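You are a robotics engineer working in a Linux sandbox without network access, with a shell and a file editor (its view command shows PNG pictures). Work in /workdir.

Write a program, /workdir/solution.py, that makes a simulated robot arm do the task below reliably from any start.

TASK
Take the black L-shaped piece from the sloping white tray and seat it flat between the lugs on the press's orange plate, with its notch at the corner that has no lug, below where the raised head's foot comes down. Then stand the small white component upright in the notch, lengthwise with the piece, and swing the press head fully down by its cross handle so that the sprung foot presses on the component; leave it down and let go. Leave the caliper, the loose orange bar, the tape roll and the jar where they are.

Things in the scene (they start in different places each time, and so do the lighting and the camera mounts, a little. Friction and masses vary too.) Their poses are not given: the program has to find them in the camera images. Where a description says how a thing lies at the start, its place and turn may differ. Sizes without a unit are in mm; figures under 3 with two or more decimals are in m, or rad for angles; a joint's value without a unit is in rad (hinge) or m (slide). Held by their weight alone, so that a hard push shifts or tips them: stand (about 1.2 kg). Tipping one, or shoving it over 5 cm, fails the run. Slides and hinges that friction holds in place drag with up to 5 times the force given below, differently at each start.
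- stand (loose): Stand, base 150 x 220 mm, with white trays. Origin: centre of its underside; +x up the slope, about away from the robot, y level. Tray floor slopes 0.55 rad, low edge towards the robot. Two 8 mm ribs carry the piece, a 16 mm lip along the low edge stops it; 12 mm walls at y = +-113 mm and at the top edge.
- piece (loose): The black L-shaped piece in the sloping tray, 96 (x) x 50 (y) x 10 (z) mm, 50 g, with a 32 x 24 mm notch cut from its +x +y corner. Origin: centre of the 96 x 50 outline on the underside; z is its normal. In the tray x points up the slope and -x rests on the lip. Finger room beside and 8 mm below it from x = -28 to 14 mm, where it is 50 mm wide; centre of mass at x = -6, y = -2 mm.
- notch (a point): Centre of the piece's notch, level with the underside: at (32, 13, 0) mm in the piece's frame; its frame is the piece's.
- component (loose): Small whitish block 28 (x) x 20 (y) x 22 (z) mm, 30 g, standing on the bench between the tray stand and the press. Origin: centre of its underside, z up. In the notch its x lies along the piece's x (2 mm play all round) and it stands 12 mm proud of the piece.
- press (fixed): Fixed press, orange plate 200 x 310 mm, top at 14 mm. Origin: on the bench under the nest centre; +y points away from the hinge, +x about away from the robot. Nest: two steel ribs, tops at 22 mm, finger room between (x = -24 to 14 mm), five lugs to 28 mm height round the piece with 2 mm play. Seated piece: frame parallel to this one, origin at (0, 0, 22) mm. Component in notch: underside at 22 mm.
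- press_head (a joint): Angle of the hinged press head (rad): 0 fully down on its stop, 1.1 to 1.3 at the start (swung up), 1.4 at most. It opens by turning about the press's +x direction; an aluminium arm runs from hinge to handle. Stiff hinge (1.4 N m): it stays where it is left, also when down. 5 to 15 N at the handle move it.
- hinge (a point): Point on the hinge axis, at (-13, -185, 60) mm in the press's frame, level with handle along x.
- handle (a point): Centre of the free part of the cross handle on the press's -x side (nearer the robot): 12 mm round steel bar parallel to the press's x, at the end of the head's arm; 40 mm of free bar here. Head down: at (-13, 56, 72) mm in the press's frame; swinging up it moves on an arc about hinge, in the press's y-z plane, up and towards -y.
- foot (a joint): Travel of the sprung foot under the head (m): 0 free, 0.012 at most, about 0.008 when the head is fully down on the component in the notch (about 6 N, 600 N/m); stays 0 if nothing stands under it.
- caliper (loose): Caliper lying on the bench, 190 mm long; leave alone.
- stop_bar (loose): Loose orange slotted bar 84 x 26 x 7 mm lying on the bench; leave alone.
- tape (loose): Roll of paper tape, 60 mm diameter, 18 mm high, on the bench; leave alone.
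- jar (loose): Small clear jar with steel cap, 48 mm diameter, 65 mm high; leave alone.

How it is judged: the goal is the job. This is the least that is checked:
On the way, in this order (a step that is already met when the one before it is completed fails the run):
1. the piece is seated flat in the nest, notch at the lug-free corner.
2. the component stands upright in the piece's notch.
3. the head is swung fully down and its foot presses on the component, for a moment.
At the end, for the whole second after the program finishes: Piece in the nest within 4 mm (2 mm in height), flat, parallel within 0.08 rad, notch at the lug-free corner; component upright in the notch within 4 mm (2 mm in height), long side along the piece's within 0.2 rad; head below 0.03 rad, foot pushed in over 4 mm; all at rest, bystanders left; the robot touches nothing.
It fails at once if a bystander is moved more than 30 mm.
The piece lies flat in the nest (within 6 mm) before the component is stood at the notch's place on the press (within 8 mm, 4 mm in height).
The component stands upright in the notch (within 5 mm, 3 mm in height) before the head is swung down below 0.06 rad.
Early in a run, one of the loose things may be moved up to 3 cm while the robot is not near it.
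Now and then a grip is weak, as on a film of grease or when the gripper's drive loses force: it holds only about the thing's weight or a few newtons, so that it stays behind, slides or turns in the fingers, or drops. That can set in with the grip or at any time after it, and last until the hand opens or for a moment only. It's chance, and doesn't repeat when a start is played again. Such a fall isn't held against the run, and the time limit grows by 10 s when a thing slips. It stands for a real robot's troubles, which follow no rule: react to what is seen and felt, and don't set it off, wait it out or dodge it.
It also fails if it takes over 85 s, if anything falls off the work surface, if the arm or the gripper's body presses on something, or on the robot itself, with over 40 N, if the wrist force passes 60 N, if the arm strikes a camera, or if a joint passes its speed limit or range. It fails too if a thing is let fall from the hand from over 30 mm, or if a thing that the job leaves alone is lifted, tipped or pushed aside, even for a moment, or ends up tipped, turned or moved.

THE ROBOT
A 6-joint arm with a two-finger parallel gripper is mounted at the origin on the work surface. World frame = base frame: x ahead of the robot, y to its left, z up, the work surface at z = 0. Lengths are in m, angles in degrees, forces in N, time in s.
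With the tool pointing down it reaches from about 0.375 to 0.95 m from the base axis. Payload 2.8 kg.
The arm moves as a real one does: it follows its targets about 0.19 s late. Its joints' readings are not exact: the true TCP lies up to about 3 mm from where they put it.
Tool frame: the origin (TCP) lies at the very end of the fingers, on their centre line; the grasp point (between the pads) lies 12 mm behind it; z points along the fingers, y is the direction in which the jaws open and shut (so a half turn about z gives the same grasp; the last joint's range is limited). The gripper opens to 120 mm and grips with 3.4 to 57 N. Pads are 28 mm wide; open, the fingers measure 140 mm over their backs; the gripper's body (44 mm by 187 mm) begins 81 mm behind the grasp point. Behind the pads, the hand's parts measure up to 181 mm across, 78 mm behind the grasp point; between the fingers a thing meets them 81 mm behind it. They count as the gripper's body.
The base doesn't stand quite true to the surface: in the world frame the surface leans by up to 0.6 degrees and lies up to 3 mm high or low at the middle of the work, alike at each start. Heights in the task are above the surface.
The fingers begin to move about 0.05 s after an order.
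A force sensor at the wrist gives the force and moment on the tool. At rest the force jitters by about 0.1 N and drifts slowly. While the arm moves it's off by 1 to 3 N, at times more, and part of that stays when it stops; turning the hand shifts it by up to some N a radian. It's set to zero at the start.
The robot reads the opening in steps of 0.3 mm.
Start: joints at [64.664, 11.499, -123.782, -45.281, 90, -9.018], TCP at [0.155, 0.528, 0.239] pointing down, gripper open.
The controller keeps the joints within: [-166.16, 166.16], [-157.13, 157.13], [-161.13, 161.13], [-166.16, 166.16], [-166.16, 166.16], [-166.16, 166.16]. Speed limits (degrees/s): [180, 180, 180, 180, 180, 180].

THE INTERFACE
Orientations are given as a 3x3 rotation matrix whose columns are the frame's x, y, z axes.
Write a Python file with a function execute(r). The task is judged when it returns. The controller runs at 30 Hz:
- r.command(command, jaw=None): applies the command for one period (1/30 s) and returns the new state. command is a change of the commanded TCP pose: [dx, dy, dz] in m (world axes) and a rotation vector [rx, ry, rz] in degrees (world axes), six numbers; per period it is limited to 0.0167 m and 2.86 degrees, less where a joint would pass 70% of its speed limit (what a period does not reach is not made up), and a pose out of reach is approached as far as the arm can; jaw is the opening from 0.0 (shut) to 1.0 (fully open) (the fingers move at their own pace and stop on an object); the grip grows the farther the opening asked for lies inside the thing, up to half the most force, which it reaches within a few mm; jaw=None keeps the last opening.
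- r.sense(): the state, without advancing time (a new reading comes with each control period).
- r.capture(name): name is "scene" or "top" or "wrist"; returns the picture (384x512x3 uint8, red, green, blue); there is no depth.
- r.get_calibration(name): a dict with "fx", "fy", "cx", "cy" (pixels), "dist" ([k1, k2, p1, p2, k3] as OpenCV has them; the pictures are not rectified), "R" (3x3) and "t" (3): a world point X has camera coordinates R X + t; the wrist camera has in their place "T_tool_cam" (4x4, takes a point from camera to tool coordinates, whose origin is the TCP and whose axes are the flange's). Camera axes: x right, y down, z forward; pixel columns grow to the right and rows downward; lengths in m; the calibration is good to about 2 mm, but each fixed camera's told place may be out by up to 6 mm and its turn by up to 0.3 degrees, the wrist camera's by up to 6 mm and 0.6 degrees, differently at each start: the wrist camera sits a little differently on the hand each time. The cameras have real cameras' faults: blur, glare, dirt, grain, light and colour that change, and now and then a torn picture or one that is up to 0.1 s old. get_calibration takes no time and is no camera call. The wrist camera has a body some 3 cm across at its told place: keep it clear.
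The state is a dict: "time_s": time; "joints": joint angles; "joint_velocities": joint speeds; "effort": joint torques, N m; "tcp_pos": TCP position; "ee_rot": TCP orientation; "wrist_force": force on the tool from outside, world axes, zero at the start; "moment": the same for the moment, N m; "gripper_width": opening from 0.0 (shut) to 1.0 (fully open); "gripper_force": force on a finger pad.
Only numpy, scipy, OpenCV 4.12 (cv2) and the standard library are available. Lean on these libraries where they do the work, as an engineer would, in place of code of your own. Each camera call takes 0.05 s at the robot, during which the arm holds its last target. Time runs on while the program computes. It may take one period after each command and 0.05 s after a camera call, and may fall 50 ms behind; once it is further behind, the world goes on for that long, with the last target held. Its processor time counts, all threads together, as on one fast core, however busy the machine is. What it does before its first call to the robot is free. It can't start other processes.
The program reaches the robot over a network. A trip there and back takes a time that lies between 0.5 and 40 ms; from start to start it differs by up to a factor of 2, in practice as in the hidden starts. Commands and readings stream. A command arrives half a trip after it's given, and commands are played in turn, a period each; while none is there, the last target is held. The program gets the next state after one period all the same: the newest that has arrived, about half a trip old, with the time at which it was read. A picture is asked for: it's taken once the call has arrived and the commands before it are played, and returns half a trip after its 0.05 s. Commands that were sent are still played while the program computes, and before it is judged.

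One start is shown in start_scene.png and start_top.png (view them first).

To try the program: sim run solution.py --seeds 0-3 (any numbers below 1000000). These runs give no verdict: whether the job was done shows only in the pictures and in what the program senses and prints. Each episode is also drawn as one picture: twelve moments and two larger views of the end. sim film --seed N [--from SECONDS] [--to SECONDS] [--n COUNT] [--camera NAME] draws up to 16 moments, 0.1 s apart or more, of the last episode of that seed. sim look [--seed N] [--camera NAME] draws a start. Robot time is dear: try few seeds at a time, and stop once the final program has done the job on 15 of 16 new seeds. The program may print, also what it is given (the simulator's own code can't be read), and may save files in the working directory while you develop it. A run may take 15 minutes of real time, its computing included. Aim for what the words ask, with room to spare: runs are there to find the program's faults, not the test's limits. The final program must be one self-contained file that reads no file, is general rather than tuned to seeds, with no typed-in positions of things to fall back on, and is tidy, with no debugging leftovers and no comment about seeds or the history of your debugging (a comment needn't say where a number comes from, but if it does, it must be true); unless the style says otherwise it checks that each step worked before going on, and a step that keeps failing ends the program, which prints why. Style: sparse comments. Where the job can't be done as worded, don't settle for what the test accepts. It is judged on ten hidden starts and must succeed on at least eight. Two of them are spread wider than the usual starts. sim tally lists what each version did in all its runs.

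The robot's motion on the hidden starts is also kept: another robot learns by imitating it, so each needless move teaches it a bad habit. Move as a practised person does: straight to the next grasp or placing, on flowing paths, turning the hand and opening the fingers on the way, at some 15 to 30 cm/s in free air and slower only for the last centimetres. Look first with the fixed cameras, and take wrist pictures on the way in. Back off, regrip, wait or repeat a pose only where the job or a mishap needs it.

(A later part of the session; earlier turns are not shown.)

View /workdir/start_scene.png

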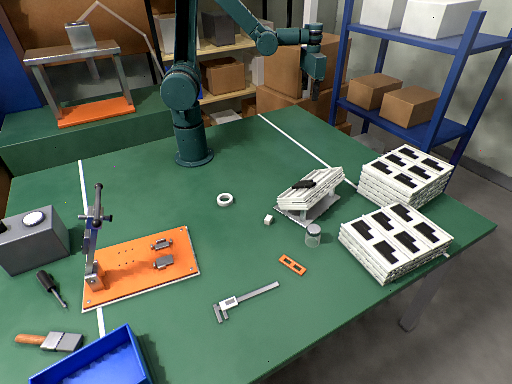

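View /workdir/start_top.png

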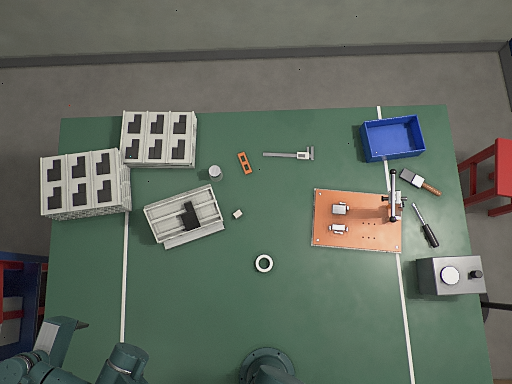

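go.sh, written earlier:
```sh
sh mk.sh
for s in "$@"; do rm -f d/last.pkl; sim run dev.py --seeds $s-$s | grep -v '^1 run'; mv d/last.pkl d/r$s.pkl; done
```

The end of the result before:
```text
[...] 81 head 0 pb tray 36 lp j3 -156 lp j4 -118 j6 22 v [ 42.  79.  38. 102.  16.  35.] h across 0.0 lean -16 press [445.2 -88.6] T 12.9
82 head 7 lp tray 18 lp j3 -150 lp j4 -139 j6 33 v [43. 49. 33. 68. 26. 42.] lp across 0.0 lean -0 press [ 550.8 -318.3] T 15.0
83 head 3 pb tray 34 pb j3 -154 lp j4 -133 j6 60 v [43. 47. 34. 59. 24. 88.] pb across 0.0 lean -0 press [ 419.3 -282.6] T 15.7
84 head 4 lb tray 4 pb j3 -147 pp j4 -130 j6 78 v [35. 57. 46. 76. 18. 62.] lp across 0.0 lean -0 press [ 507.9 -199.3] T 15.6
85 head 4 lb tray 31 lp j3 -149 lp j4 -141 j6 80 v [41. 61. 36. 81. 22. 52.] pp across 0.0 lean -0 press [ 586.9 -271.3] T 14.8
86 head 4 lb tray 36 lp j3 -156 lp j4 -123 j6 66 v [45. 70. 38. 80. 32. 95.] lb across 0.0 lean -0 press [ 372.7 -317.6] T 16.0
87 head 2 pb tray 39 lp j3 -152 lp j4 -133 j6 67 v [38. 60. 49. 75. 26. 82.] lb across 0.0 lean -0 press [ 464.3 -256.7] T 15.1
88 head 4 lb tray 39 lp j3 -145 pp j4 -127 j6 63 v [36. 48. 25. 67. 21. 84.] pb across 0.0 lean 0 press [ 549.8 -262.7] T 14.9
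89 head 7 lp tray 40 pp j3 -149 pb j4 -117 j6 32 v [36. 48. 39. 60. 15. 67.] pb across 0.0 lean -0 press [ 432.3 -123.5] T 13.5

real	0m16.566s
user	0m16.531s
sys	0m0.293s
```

```bash
cd /workdir && ls && cat p3.py
```

```bash
cd /workdir && cat plan.py && cat p1.py p1b.py
```

```bash
cd /workdir && cat p2.py p2b.py; cat go.sh dev.py pk.py
```

```text
a.png
b.png
c.png
clr.py
core.py
d
dev.py
ed.py
fing.py
fl.py
go.sh
inj.txt
inject.py.off
kin.py
lib.py
mk.sh
off.py
p1.py
p1b.py
p2.py
p2b.py
p3.py
pics
pk.py
plan.py
probe.py
scene.png
show.py
solution.py
start_scene.png
start_top.png
survey.py
t.py
t2.py
t3.py
t4.py
tc.py
top.png
touch.py

# ---------------------------------------------------------------- motion

START = frame(0.155, 0.528, 0.239, yaw=(64.664 + 9.018) * DEG) @ FLIP
SPEED = 0.28
CREEP = 0.016
TOUCH = 0.008
ACCELERATION = 0.8
TURN_RATE = 58 * DEG
ELBOW_LIMIT = 154 * DEG
WEAK_GRIP = 12.0


def elbow_bend(tool):
    """Bend of the third joint for a tool pose."""
    wrist = tool[:3, 3] - 0.24 * tool[:3, 2]
    heading = np.arctan2(wrist[1], wrist[0]) - np.arcsin(0.086 / norm(wrist[:2]))
    plane = np.array([[np.cos(heading), np.sin(heading), 0], UP])
    out, up = plane @ tool[:3, 2]
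    reach = norm(plane @ wrist - 0.2 * np.array([-up, out]) / np.hypot(out, up) - [0, 0.33])
    return np.arccos(np.clip((reach ** 2 - 0.419 ** 2 - 0.369 ** 2) / (2 * 0.419 * 0.369), -1, 1))


def hand_angles(tool):
    """Yaw, pitch and roll of the hand, with the yaw's cut where the last joint's range ends."""
    yaw, pitch, roll = Rotation.from_matrix((tool @ FLIP)[:3, :3]).as_euler("ZYX")
    heading = np.arctan2(tool[1, 3], tool[0, 3]) - 9 * DEG
    return np.array([heading + np.clip(wrap(yaw - heading), -160 * DEG, 160 * DEG), -pitch, roll])


def backed_off(tool, distance):
    return tool @ frame(z=-distance)


class Arm:
    def __init__(self, robot):
        self.robot = robot
        self.state = robot.sense()
        self.target = START
        self.speed = 0.0
        self.held_width = None
        self.lost_at = None
        self.forces = [np.array(self.state["wrist_force"])]

    @property
    def tool(self):
        T = np.eye(4)
        T[:3, :3], T[:3, 3] = self.state["ee_rot"], self.state["tcp_pos"]
        return T

    @property
    def opening(self):
        return self.state["gripper_width"] * FULL_OPENING

    def force(self, periods=2):
        return np.mean(self.forces[-periods:], 0)

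    def step(self, target=None, opening=None):
        target = self.target if target is None else target
        turn = Rotation.from_matrix(target[:3, :3] @ self.target[:3, :3].T).as_rotvec(degrees=True)
        shift = target[:3, 3] - self.target[:3, 3]
        jaw = None if opening is None else float(np.clip(opening / FULL_OPENING, 0, 1))
        self.state = self.robot.command(np.r_[shift, turn], jaw)
        self.target, self.speed = target, norm(shift) / DT
        self.forces.append(np.array(self.state["wrist_force"]))
        if self.held_width and self.opening < self.held_width - 3 * MM:
            self.held_width, self.lost_at = None, self.tool[:3, 3]
            raise Mishap("it slipped out of the fingers")

    def route(self, goal, via, turn):
        """Places and hand angles on a Bezier curve, bowed away from the base if the elbow needs it.

        The hand turns during the share `turn` of the way.
        """
        points = np.array([self.target[:3, 3], *via, goal[:3, 3]])
        curve = BPoly(points[:, None], [0, 1])(np.linspace(0, 1, 150))
        way = np.r_[0, np.cumsum(norm(np.diff(curve, axis=0), axis=1) + 1e-7)]
        way /= way[-1]
        share = np.clip((way - turn[0]) / (turn[1] - turn[0]), 0, 1)
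        first = hand_angles(self.target)
        angles = first + np.outer(share * share * (3 - 2 * share), hand_angles(goal) - first)
        limit = max(ELBOW_LIMIT, elbow_bend(self.target), elbow_bend(goal)) + 3 * DEG
        outward = np.c_[curve[:, :2] / norm(curve[:, :2], axis=1, keepdims=True), np.ones(150)]
        for _ in range(12):
            if max(elbow_bend(frame(*row) @ FLIP) for row in np.c_[curve, angles][5::10]) < limit:
                break
            curve = curve + 10 * MM * outward * np.sin(np.pi * way[:, None]) ** 2
        return curve, angles

    def path(self, goal, via, speed, end_speed, turn):
        """Poses along a route, one per period, within the limits of speed and acceleration."""
        curve, angles = self.route(goal, via, turn)
        steps = norm(np.diff(curve, axis=0), axis=1) + 1e-7
        s = np.r_[0, np.cumsum(steps)]
        bend = norm(np.gradient(np.gradient(curve, s, axis=0), s, axis=0), axis=1)
        twisting = norm(np.gradient(angles, s, axis=0), axis=1)
        limit = np.minimum(ACCELERATION / (bend + 1e-6), (TURN_RATE / (twisting + 1e-6)) ** 2)
        limit = np.minimum(limit, speed ** 2)
        limit[0], limit[-1] = min(limit[0], self.speed ** 2), end_speed ** 2
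        ramp = 2 * ACCELERATION * s
        v = np.sqrt(np.maximum(0, np.minimum(
            np.minimum.accumulate(limit - ramp) + ramp,
            np.minimum.accumulate((limit + ramp)[::-1])[::-1] - ramp)))
        t = np.r_[0, np.cumsum(2 * steps / (v[1:] + v[:-1] + 1e-9))]
        ticks = np.linspace(0, t[-1], int(t[-1] / DT) + 2)[1:]
        rows = np.array([np.interp(ticks, t, column) for column in np.c_[curve, angles].T]).T
        return [frame(*row) @ FLIP for row in rows]

    def move(self, goal, via=(), speed=SPEED, end_speed=0.0, turn=(0, 1), opening=None):
        for pose in self.path(goal, via, speed, end_speed, turn):
            self.step(pose, opening)

    def wait_until_slow(self, speed):
        for _ in range(20):
            self.step()
            if np.abs(self.state["joint_velocities"]).max() * DEG * 0.4 < speed:
                break

    def settle(self, speed=0.01):
        """Let the lagging arm slow down, and take up its real pose if commands were cut short."""
        self.wait_until_slow(speed)
        if norm(self.tool[:3, 3] - self.target[:3, 3]) > 6 * MM:
            self.wait_until_slow(0.003)
            if norm(self.tool[:3, 3] - self.target[:3, 3]) > 3 * MM and norm(self.force()) < 6:
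                self.target = self.tool

    def reach(self, goal, via=(), speed=0.15, end_speed=0.0, opening=None):
        """Move in close to things, giving up if the hand runs into one."""
        rest = self.force(4)
        poses = self.path(goal, via, speed, end_speed, (0, 0.7))
        for pose in poses + poses[-1:] * (0 if end_speed else 5):
            self.step(pose, opening)
            if norm(self.force() - rest) > 9:
                self.glide(backed_off(self.tool, 2 * MM))
                raise Mishap("the hand ran into something")

    def glide(self, goal):
        """Take the target back to a pose close by as fast as the controller allows."""
        start = self.target
        v = offset(start, goal)
        count = int(max(norm(v[:3]) / (8 * MM), norm(v[3:]) / (2 * DEG))) + 1
        for i in range(count):
            self.step(start @ twist(v * (i + 1) / count))
        self.speed = 0.0

    def lower(self, goal, beyond):
        """Creep down to a goal until the hand feels support. Returns the height left over."""
        rest = self.force(4)
        aside = self.target[:3, 3] - goal[:3, 3]
        top = height = aside[2]
        for _ in range(250):
            height = max(height - (CREEP if height > MM else TOUCH) * DT, -beyond)
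            pose = shifted(goal, [*aside[:2] * np.clip(height / top, 0, 1) ** 1.5, height])
            self.step(pose)
            left = self.tool[2, 3] - goal[2, 3]
            if self.force(1)[2] - rest[2] > 3 or left < 0.7 * MM - beyond:
                break
        self.glide(shifted(pose, (self.tool[2, 3] - pose[2, 3] + 0.6 * MM) * UP))
        return left

    def close(self, width):
        last = np.inf
        for i in range(45):
            self.step(opening=max(width - 10 * MM, 0))
            if i > 3 and abs(last - self.opening) < 0.2 * MM:
                break
            last = self.opening

    def grip(self, width):
        self.close(width)
        if abs(self.opening - width) < 3 * MM and self.state["gripper_force"] < WEAK_GRIP:
            self.release(width + 14 * MM)
            self.close(width)
        if abs(self.opening - width) > 3 * MM:
            raise Mishap(f"the fingers closed to {self.opening / MM:.0f} mm")
        self.held_width = self.opening

    def release(self, opening):
        self.held_width = None
        for _ in range(30):
            self.step(opening=opening)
            if self.opening > opening - 5 * MM:
                break


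# ---------------------------------------------------------------- the job

def squared(held):
    """Pose in the hand once the jaws have centred a thing and turned it parallel."""
    x, _, z = held[:3, 3]
    normal = (FLIP @ held)[:3, 2]
    return frame(x, 0, z) @ FLIP @ frame(pitch=np.arctan2(-normal[0], normal[2]))


class Job:
    def __init__(self, robot):
        self.robot = robot
        self.calibration = {n: robot.get_calibration(n) for n in ("top", "scene", "wrist")}
        self.arm = Arm(robot)
        self.disturbed = False

    def run(self):
        self.attempt("look over the bench", self.survey, lambda: False)
        self.attempt("seat the piece", self.seat_piece, self.recover_piece)
        self.attempt("stand the component in the notch", self.insert_block, self.recover_block)
        self.attempt("swing the head down", self.lower_head, self.recover_handle)

    def attempt(self, name, step, recover, tries=5):
        """Do a step; after a mishap, recover says whether the step turned out done after all."""
        self.disturbed = False
        for i in range(tries):
            try:
                if not (i and recover()):
                    step()
                return
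            except Mishap as mishap:
                print(f"Try {i + 1} to {name}: {mishap}.")
        raise Failure(f"could not {name}")

    def fixed_view(self, name, frames=1):
        c = self.calibration[name]
        picture = np.mean([self.robot.capture(name) for _ in range(frames)], 0).astype(np.uint8)
        T = np.eye(4)
        T[:3, :3], T[:3, 3] = c["R"], c["t"]
        return View(picture, c, inv(T))

    def wrist_view(self):
        arm = self.arm
        before = arm.tool
        picture = self.robot.capture("wrist")
        arm.state = self.robot.sense()
        tool, half = before @ twist(offset(before, arm.tool) / 2), arm.opening / MM / 2
        view = View(picture, self.calibration["wrist"], tool @ self.mount)
        view.tool = tool
        view.hide(tool, cuboid(-22, 22, -70, 70, -103, -99))
        for side in (-1, 1):
            view.hide(tool, cuboid(-14, 14, side * half, side * (half + 9), -88, -2), 2)
            view.hide(tool, cuboid(-16, 16, side * (half + 5), side * (half + 45), -99, -90))
        return view

    def look(self, measure, what, least, known=None):
        """Measure a pose in a wrist picture, taking another if the picture is poor."""
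        for _ in range(3):
            pose, quality = measure(self.wrist_view())
            if quality >= least:
                return pose
            self.arm.step()
        if known is None:
            raise Mishap(f"{what} did not show clearly")
        return known

    def survey(self):
        self.top, scene = self.fixed_view("top", 2), self.fixed_view("scene")
        self.mount, quality = calibrate_wrist(self.robot.capture("wrist"), self.calibration["wrist"])
        self.press, press_quality = find_press(self.top, scene)
        self.piece, piece_quality, self.tray = find_piece(self.top)
        if quality < 0.7 or press_quality < 0.4 or piece_quality < 0.45:
            raise Mishap("the fingers, the press or the piece did not show clearly")
        self.block, *self.other_blocks = find_blocks(self.top, scene, self.tray, self.press)
        self.elevation = find_handle([self.top, scene], self.press, 1.05, 1.45, 4 * MM)

    def on_press(self, x, y, z):
        """A displacement given in millimetres along the press's axes."""
        return self.press[:3, :3] @ [x * MM, y * MM, z * MM]

    def over_press(self, T):
        return inside(self.press, PLATE, T[:3, 3], 10 * MM)

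    def clear_of_head(self, point):
        """The point, moved away from the hinge until the hand can rise there."""
        x, y, z = apply(inv(self.press), point)
        return apply(self.press, [x, max(y, 70 * MM), z])

    def survey_from_above(self, here):
        """Rise over the place of a mishap and look down at it."""
        arm = self.arm
        near_tray = inside(level(self.tray), TRAY, here, 110 * MM)
        spot = self.clear_of_head([here[0], here[1], 0.21 if near_tray else 0.13])
        spot[:2] *= max(1, 0.42 / norm(spot[:2]))
        lookout = frame(*spot, yaw_of(self.press)) @ FLIP
        arm.move(lookout, [arm.target[:3, 3] + 35 * MM * UP], turn=(0.3, 1))
        arm.release(FULL_OPENING)
        arm.settle()
        self.disturbed = True
        return self.wrist_view(), frame(here[0], here[1], self.press[2, 3])

    def take(self, grasp, via, width, opening):
        """Close in on a grasp, by feel if the thing's height is in doubt, and grip."""
        if self.disturbed:
            self.arm.reach(shifted(grasp, 14 * MM * UP), via[:1], 0.1, CREEP, opening)
            self.arm.lower(grasp, 0.0)
        else:
            self.arm.reach(grasp, via, opening=opening)
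        self.arm.grip(width)

    # ------------------------------------------------------------ piece

    def piece_grasp(self):
        """Square to the piece, or more upright where the elbow would fold too far."""
        lying_low = self.piece[2, 3] - self.press[2, 3] < 19 * MM
        for lean in np.arange(0, 33, 4) * DEG:
            depth = (-1.0 if lying_low else 3.5) * MM - 12 * MM * np.sin(lean)
            grasp = self.piece @ frame(PIECE_GRIP_X, 0, -depth, pitch=-lean) @ FLIP
            if elbow_bend(backed_off(grasp, 70 * MM)) < ELBOW_LIMIT:
                break
        return grasp

    def fit_loose_piece(self, view, start, reaches):
        in_tray = start[2, 3] > 0.05
        on_nest = norm(start[:2, 3] - self.press[:2, 3]) < 0.09
        tilt = 0.06 if in_tray else 0.025 if on_nest else 0.004
        spread = [4 * MM, 4 * MM, MM + 0.04 * tilt, tilt, tilt, 0.1]
        return fit([view], start, piece_edges if in_tray else piece_top_edges, spread, reaches)

    def see_piece(self, view):
        if self.disturbed:
            return self.fit_loose_piece(view, self.piece, (6, 3, 2))
        start, = search(view, self.piece, PIECE, PIECE_HEIGHT, -GREY, 50 * MM,
                        np.arange(-16, 17, 8) * DEG, 2 * MM)
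        start = at_height(view, start, PIECE_HEIGHT, TRAY_LEVEL)
        piece, quality = fit_on_slope([view], start, piece_edges, 0.4 * MM, (8, 4, 2))
        if quality < 0.6:
            piece, quality = best(fit_on_slope([view], T, piece_top_edges, 0.4 * MM, (12, 6, 3, 2))
                                  for T in (start, self.piece))
        if quality >= 0.5:
            self.tray = find_tray(view, piece)
        return piece, quality

    def see_held_piece(self, view):
        expected = view.tool @ self.held
        doubt = 3 if self.disturbed else 1
        spread = [2 * MM, 0.3 * MM, 0.5 * MM * doubt, 0.003, 0.015 * doubt, 0.003]
< truncated lines 372-450 >
...")
        self.piece = self.between_lugs(self.piece)

    def put_back(self, opening):
        """Open the hand, first setting down whatever it still holds. Returns where that was."""
        arm = self.arm
        arm.settle()
        if arm.held_width:
            arm.lower(shifted(arm.target, -0.1 * UP), 0.0)
        place = arm.tool[:3, 3] if arm.lost_at is None else arm.lost_at
        arm.lost_at = None
        arm.release(opening)
        return place

    def recover_piece(self):
        arm = self.arm
        place = self.put_back(85 * MM)
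        grasp = self.piece_grasp()
        if norm(place - grasp[:3, 3]) < 45 * MM and not (self.disturbed or self.over_press(grasp)):
            hover = backed_off(grasp, 70 * MM)
            arm.move(hover, [backed_off(arm.target, 20 * MM)[:3, 3]])
            arm.settle()
            piece, quality = self.see_piece(self.wrist_view())
            if quality > 0.75:
                self.piece = piece
                return False
        view, ground = self.survey_from_above(place)
        yaws = np.arange(-180, 180, 12) * DEG
        starts = search(view, self.tray, PIECE, PIECE_HEIGHT, -GREY, 0.1, yaws, 4 * MM, 2)
        for colour in (-GREY, -SATURATION):
            for T in search(view, ground, PIECE, 25 * MM, colour, 0.16, yaws, 4 * MM, 2):
                T = shifted(T, 15 * MM * UP)
                heights = (14, 23, 28) if self.over_press(T) else (0, 8)
                starts += [at_height(view, T, PIECE_HEIGHT, ground[2, 3] + h * MM) for h in heights]
        piece, quality = best(self.fit_loose_piece(view, T, (6, 3, 2)) for T in starts)
        if self.over_press(ground):
            nested, nested_quality = self.see_piece_in_nest(view)
            if nested_quality > max(quality - 0.08, 0.65) and self.is_seated(nested):
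                self.piece = self.between_lugs(nested)
                return True
            piece, quality = best([(piece, quality), self.fit_loose_piece(view, nested, (6, 3, 2))])
        print("refound", offset(self.press, piece) / MM, round(quality, 2))
        if quality < 0.6:
            raise Mishap("the piece is nowhere to be seen right side up")
        self.piece = piece
        return False

    # ------------------------------------------------------------ component

    def plan_block(self, view, yaw, room):
        """The grasp that turns the hand least from yaw while keeping clear of the neighbours.

        Returns the tool pose, and the turn between the block's long side and the hand's x.
        """
        options = []
        for across in (0.0, np.pi / 2):
            clutter = 0 if self.over_press(self.block) else clutter_beside(
                view, self.block @ frame(z=16 * MM, yaw=across))
            for flip in (0.0, np.pi):
                for pitch in (BLOCK_PITCH, -BLOCK_PITCH):
                    lean = frame(z=15.5 * MM, yaw=across, pitch=pitch) @ FLIP
                    grasp = self.block @ frame(yaw=flip) @ lean
                    placed = self.press @ SEAT @ NOTCH @ lean
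                    hand = apply(inv(self.tray) @ grasp, HAND)
                    outside = np.abs(hand - [9 * MM, 0, -20 * MM]) - [65 * MM, 118 * MM, 28 * MM]
                    gap = norm(np.maximum(outside, 0), axis=1).min()
                    bend = max(elbow_bend(shifted(T, 50 * MM * UP)) for T in (grasp, placed))
                    heading = hand_angles(grasp)[0]
                    cost = (abs(heading - yaw) + abs(heading - yaw_of(placed)) + across
                            + 0.5 * (pitch < 0) + 30 * max(clutter - 0.04, 0)
                            + 800 * max(room - gap, 0) + 100 * max(bend - ELBOW_LIMIT, 0)
                            + 100 * abs(wrap(heading - yaw_of(grasp))))
                    options.append((cost, len(options), grasp, across, gap, clutter))
        print("plan", [(round(float(o[0]), 1), o[1], round(o[4] / MM), round(float(o[5]), 2)) for o in sorted(options)[:2]])
        return min(options)[2:4]

    def fit_block(self, view, start):
        spread = [2 * MM, 2 * MM, 0.3 * MM, 1e-6, 1e-6, 0.1]
        return fit([view], start, block_top_edges, spread, (4, 2, 2))

    def see_block(self, view):
        colour = BLUE if self.over_press(self.block) else WHITE
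        span = 8 * MM if self.disturbed else 45 * MM
        starts = search(view, self.block, BLOCK, BLOCK_HEIGHT, colour, span,
                        np.arange(-90, 90, 10) * DEG, 1.5 * MM, 2)
        self.last_view = view
        return best(self.fit_block(view, T) for T in starts)

    def see_held_block(self, view):
        """Follow the block if it has clearly slid in the fingers."""
        turn = frame(yaw=self.across)
        expected = view.tool @ self.held @ inv(turn)
        spread = [0.2 * MM, 3 * MM] if self.across else [3 * MM, 0.2 * MM]
        block, quality = fit([view], expected, block_top_edges,
                             spread + [0.3 * MM] + [0.002] * 3, (8, 3, 2))
        print("held block", offset(expected, block)[:2] / MM, round(quality, 2))
        if quality > 0.6 and norm(offset(expected, block)[:2]) > 1.8 * MM:
            self.held = inv(view.tool) @ block @ turn
        return block

    def see_notch(self, view):
        view.hide(self.see_held_block(view), cuboid(-14, 14, -10, 10, 0, 22))
        view.hide(self.piece, np.vstack([raised(PIECE, 0), PIECE_TOP]), 2)
        spread = [2 * MM, 2 * MM, 0.2 * MM, 1e-6, 1e-6, 0.002]
        press, quality = fit([view], self.press, lambda eye: PRESS_EDGES, spread, (5, 3, 2))
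        print("press again", offset(self.press, press)[:2] / MM, round(quality, 2))
        return press @ inv(self.press) @ self.piece @ NOTCH, quality

    @staticmethod
    def stands_in(notch, block):
        x, y, z, _, _, yaw = offset(notch, block)
        return np.hypot(x, y) < 3.2 * MM and abs(z) < 3 * MM and abs(wrap(yaw, np.pi)) < 0.15

    def insert_block(self):
        self.pick_block()
        self.place_block()

    def pick_block(self):
        arm = self.arm
        here = arm.target[:3, 3]
        if self.disturbed:
            grasp, _ = self.plan_block(self.last_view, yaw_of(self.press), 20 * MM)
        else:
            grasp, _ = self.plan_block(self.top, yaw_of(self.press), 20 * MM)
            self.block[2, 3] = self.press[2, 3]
        if self.over_press(self.block):
            hover = shifted(grasp, self.on_press(0, 30, 35))
        else:
            hover = shifted(grasp, 60 * MM * UP)
        via = [hover[:3, 3] + 25 * MM * UP]
        if here[2] < hover[2, 3]:
            via = [here + 45 * MM * UP, self.clear_of_head(here) + 70 * MM * UP] + via
        arm.move(hover, via, turn=(0.25, 1))
        arm.settle(0.02)
        self.block = self.look(self.see_block, "the component", 0.6,
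                               self.block if self.disturbed else None)
        grasp, self.across = self.plan_block(self.last_view, hand_angles(arm.target)[0], 10 * MM)
        width = (28 if self.across else 20) * MM
        self.take(grasp, [grasp[:3, 3] + d * MM * UP for d in (38, 28)], width, width + 16 * MM)
        if arm.held_width - width > 1.3 * MM:
            arm.release(width + 16 * MM)
            raise Failure("the component has fallen on its side")
        self.held = squared(inv(arm.tool) @ frame(*self.block[:3, 3], yaw_of(grasp)))

    def place_block(self):
        arm = self.arm
        turn = frame(yaw=self.across)
        notch = self.piece @ NOTCH
        hover = shifted(notch @ turn @ inv(self.held), self.on_press(2, 25, 22))
        here = arm.target[:3, 3]
        if self.over_press(self.block):
            via = [here + 30 * MM * UP]
        else:
            via = [here + 70 * MM * UP, hover[:3, 3] + self.on_press(0, 50, 15)]
        arm.move(hover, via, end_speed=0.0 if self.across else 0.05, turn=(0.15, 0.9))
        if self.across:
            # A quarter turn changes the arm's error, so the notch has to be found anew.
            arm.settle()
            notch = self.look(self.see_notch, "the notch", 0.4, notch)
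        else:
            self.see_held_block(self.wrist_view())
        # Enter on a slant from the notch's open corner, wider if it catches on the piece.
        for wide in (0, 1.3):
            goal = shifted(notch @ turn @ inv(self.held), self.on_press(wide, wide + 0.3, 0))
            entry = shifted(goal, self.on_press(3 + wide, 1.5 + wide, 14))
            arm.reach(entry, [entry[:3, 3] + 7 * MM * UP], 0.08, CREEP)
            left = arm.lower(goal, 4 * MM)
            print("block left", round(left / MM, 1))
            if left < 6 * MM:
                break
        arm.release(arm.held_width + 12 * MM)

        self.block, quality = self.fit_block(self.wrist_view(), notch)
        print("block in", offset(notch, self.block) / MM, round(quality, 2))
        if left > 4 * MM or quality < 0.5 or not self.stands_in(notch, self.block):
            raise Mishap("the component does not stand in the notch")

    def recover_block(self):
        view, ground = self.survey_from_above(self.put_back(44 * MM))
        self.last_view = view
        notch = self.piece @ NOTCH
        yaws = np.arange(-90, 90, 12) * DEG
        found = []
        for colour in (WHITE, BLUE):
            for T in search(view, ground, BLOCK, 30 * MM, colour, 0.13, yaws, 2.5 * MM, 3):
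                T = shifted(T, 8 * MM * UP)
                for height in self.floors_under(T):
                    start = at_height(view, T, BLOCK_HEIGHT, ground[2, 3] + height)
                    block, quality = self.fit_block(view, start)
                    # The bare rib in the notch has much the block's size and colour.
                    on_rib = at_height(view, block, BLOCK_HEIGHT, notch[2, 3] - BLOCK_HEIGHT)
                    from_bare = norm(on_rib[:2, 3] - notch[:2, 3])
                    if from_bare > 3.5 * MM:
                        found.append((block, quality - 0.15 * (from_bare < 12 * MM)))
        block, quality = best(found + [(None, 0.0)])
        if quality >= 0.6:
            print("refound", offset(self.press, block) / MM, round(quality, 2))
            self.block = block
            return self.stands_in(notch, block)
        if not self.other_blocks:
            raise Mishap("the component is nowhere to be seen")
        self.block, self.disturbed = self.other_blocks.pop(0), False
        return False

    def floors_under(self, T):
        """Heights over the bench at which a block seen about here may be standing."""
        point = T[:3, 3]
        if inside(self.piece @ NOTCH, box(-8, 8, -6, 8), point):
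            return [22 * MM, 32 * MM]
        if inside(self.piece, box(-48, 48, -25, 25), point, 3 * MM):
            return [32 * MM]
        return [PLATE_HEIGHT if inside(self.press, PLATE, point) else 0.0]

    # ------------------------------------------------------------ head

    @staticmethod
    def handle_grasp(handle):
        return handle @ frame(MM, roll=-10 * DEG) @ FLIP @ frame(z=16 * MM)

    def see_handle(self, view, slack=0.1):
        low, high = max(self.elevation - slack, HANDLE_DOWN - 0.03), self.elevation + slack
        start = handle_at(self.press, find_handle([view], self.press, low, high, 2 * MM))
        return fit([view], start, handle_edges, [3 * MM] * 3 + [1e-6, 0.003, 0.01], (6, 3, 2))

    def lower_head(self):
        arm = self.arm
        if not self.disturbed:
            hover = backed_off(self.handle_grasp(handle_at(self.press, self.elevation)), 60 * MM)
            here = arm.target[:3, 3]
            via = [here + self.on_press(0, 25, 50), here + self.on_press(0, 85, 80),
                   hover[:3, 3] + self.on_press(0, 130, 15)]
            arm.move(hover, via, turn=(0.1, 0.9), opening=42 * MM)
            arm.settle(0.02)
            self.handle = self.look(self.see_handle, "the handle", 0.55)
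        grasp = self.handle_grasp(self.handle)
        arm.reach(grasp, [backed_off(grasp, 35 * MM)[:3, 3]], opening=42 * MM)
        rest = arm.force(4)
        arm.grip(12 * MM)
        on_stop = self.swing(rest)
        if not self.let_go_and_check(on_stop):
            raise Mishap("the head is not fully down")

    def swing(self, rest):
        """Follow the handle's arc, yielding across it. Returns whether the stop was felt."""
        arm = self.arm
        arm.held_width = None
        start = arm.target
        aim = elevation_of(self.press, self.handle[:3, 3])
        origin = handle_at(self.press, aim)[:3, 3]
        give, speed, drags, slack_periods = np.zeros(3), 0.0, [], 0
        while True:
            to_go = (aim - HANDLE_DOWN) * HANDLE_RADIUS
            speed = min(speed + 0.25 * DT, 0.14, np.sqrt(TOUCH ** 2 + 0.3 * max(to_go, 0)))
            aim -= speed * DT / HANDLE_RADIUS
            self.elevation = elevation_of(self.press, arm.tool[:3, 3] - start[:3, 3] + origin)
            against = self.press[:3, :3] @ [0, -np.sin(self.elevation), np.cos(self.elevation)]
            force = arm.force() - rest
            push = force @ against
            give += (force - push * against) * 0.2 * MM * DT
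            arm.step(shifted(start, handle_at(self.press, aim)[:3, 3] - origin + give))

            if self.elevation > HANDLE_DOWN + 0.08 and push > 2:
                drags.append(push)
            drag = np.median(drags) if len(drags) > 5 else 15.0
            slipping = arm.state["gripper_force"] < WEAK_GRIP or (len(drags) > 5 and push < 0.3 * drag)
            slack_periods = slack_periods + 1 if slipping else 0
            on_stop = push > min(drag + 10, 38)
            if on_stop or to_go < -16 * MM or slack_periods > 6:
                break
        print("swing drag %.1f push %.1f el %.3f give %s slack %d" % (drag, push, self.elevation, give / MM, slack_periods))
        if on_stop:
            arm.glide(shifted(arm.target, against * (against @ (arm.tool - arm.target)[:3, 3] + MM)))
        else:
            arm.settle()
        return on_stop

    def let_go_and_check(self, on_stop=False):
        arm = self.arm
        arm.release(42 * MM)
        grasp = self.handle_grasp(handle_at(self.press, max(self.elevation, HANDLE_DOWN)))
        arm.move(backed_off(grasp, 65 * MM), [backed_off(arm.target, 35 * MM)[:3, 3]])
        arm.settle()
        self.disturbed = True
        self.handle = None
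        self.handle = self.look(lambda view: self.see_handle(view, 0.25), "the handle", 0.5)
        self.elevation = elevation_of(self.press, self.handle[:3, 3])
        height = (self.elevation - HANDLE_DOWN) * HANDLE_RADIUS
        print("down", round(height / MM, 1))
        return height < (4.5 * MM if on_stop else 2 * MM)

    def recover_handle(self):
        if self.disturbed and self.handle is not None and self.arm.opening > 30 * MM:
            return False
        self.arm.settle()
        return self.let_go_and_check()


def execute(r):
    try:
        Job(r).run()
    except Failure as failure:
        print(f"Stopped: {failure}.")
```

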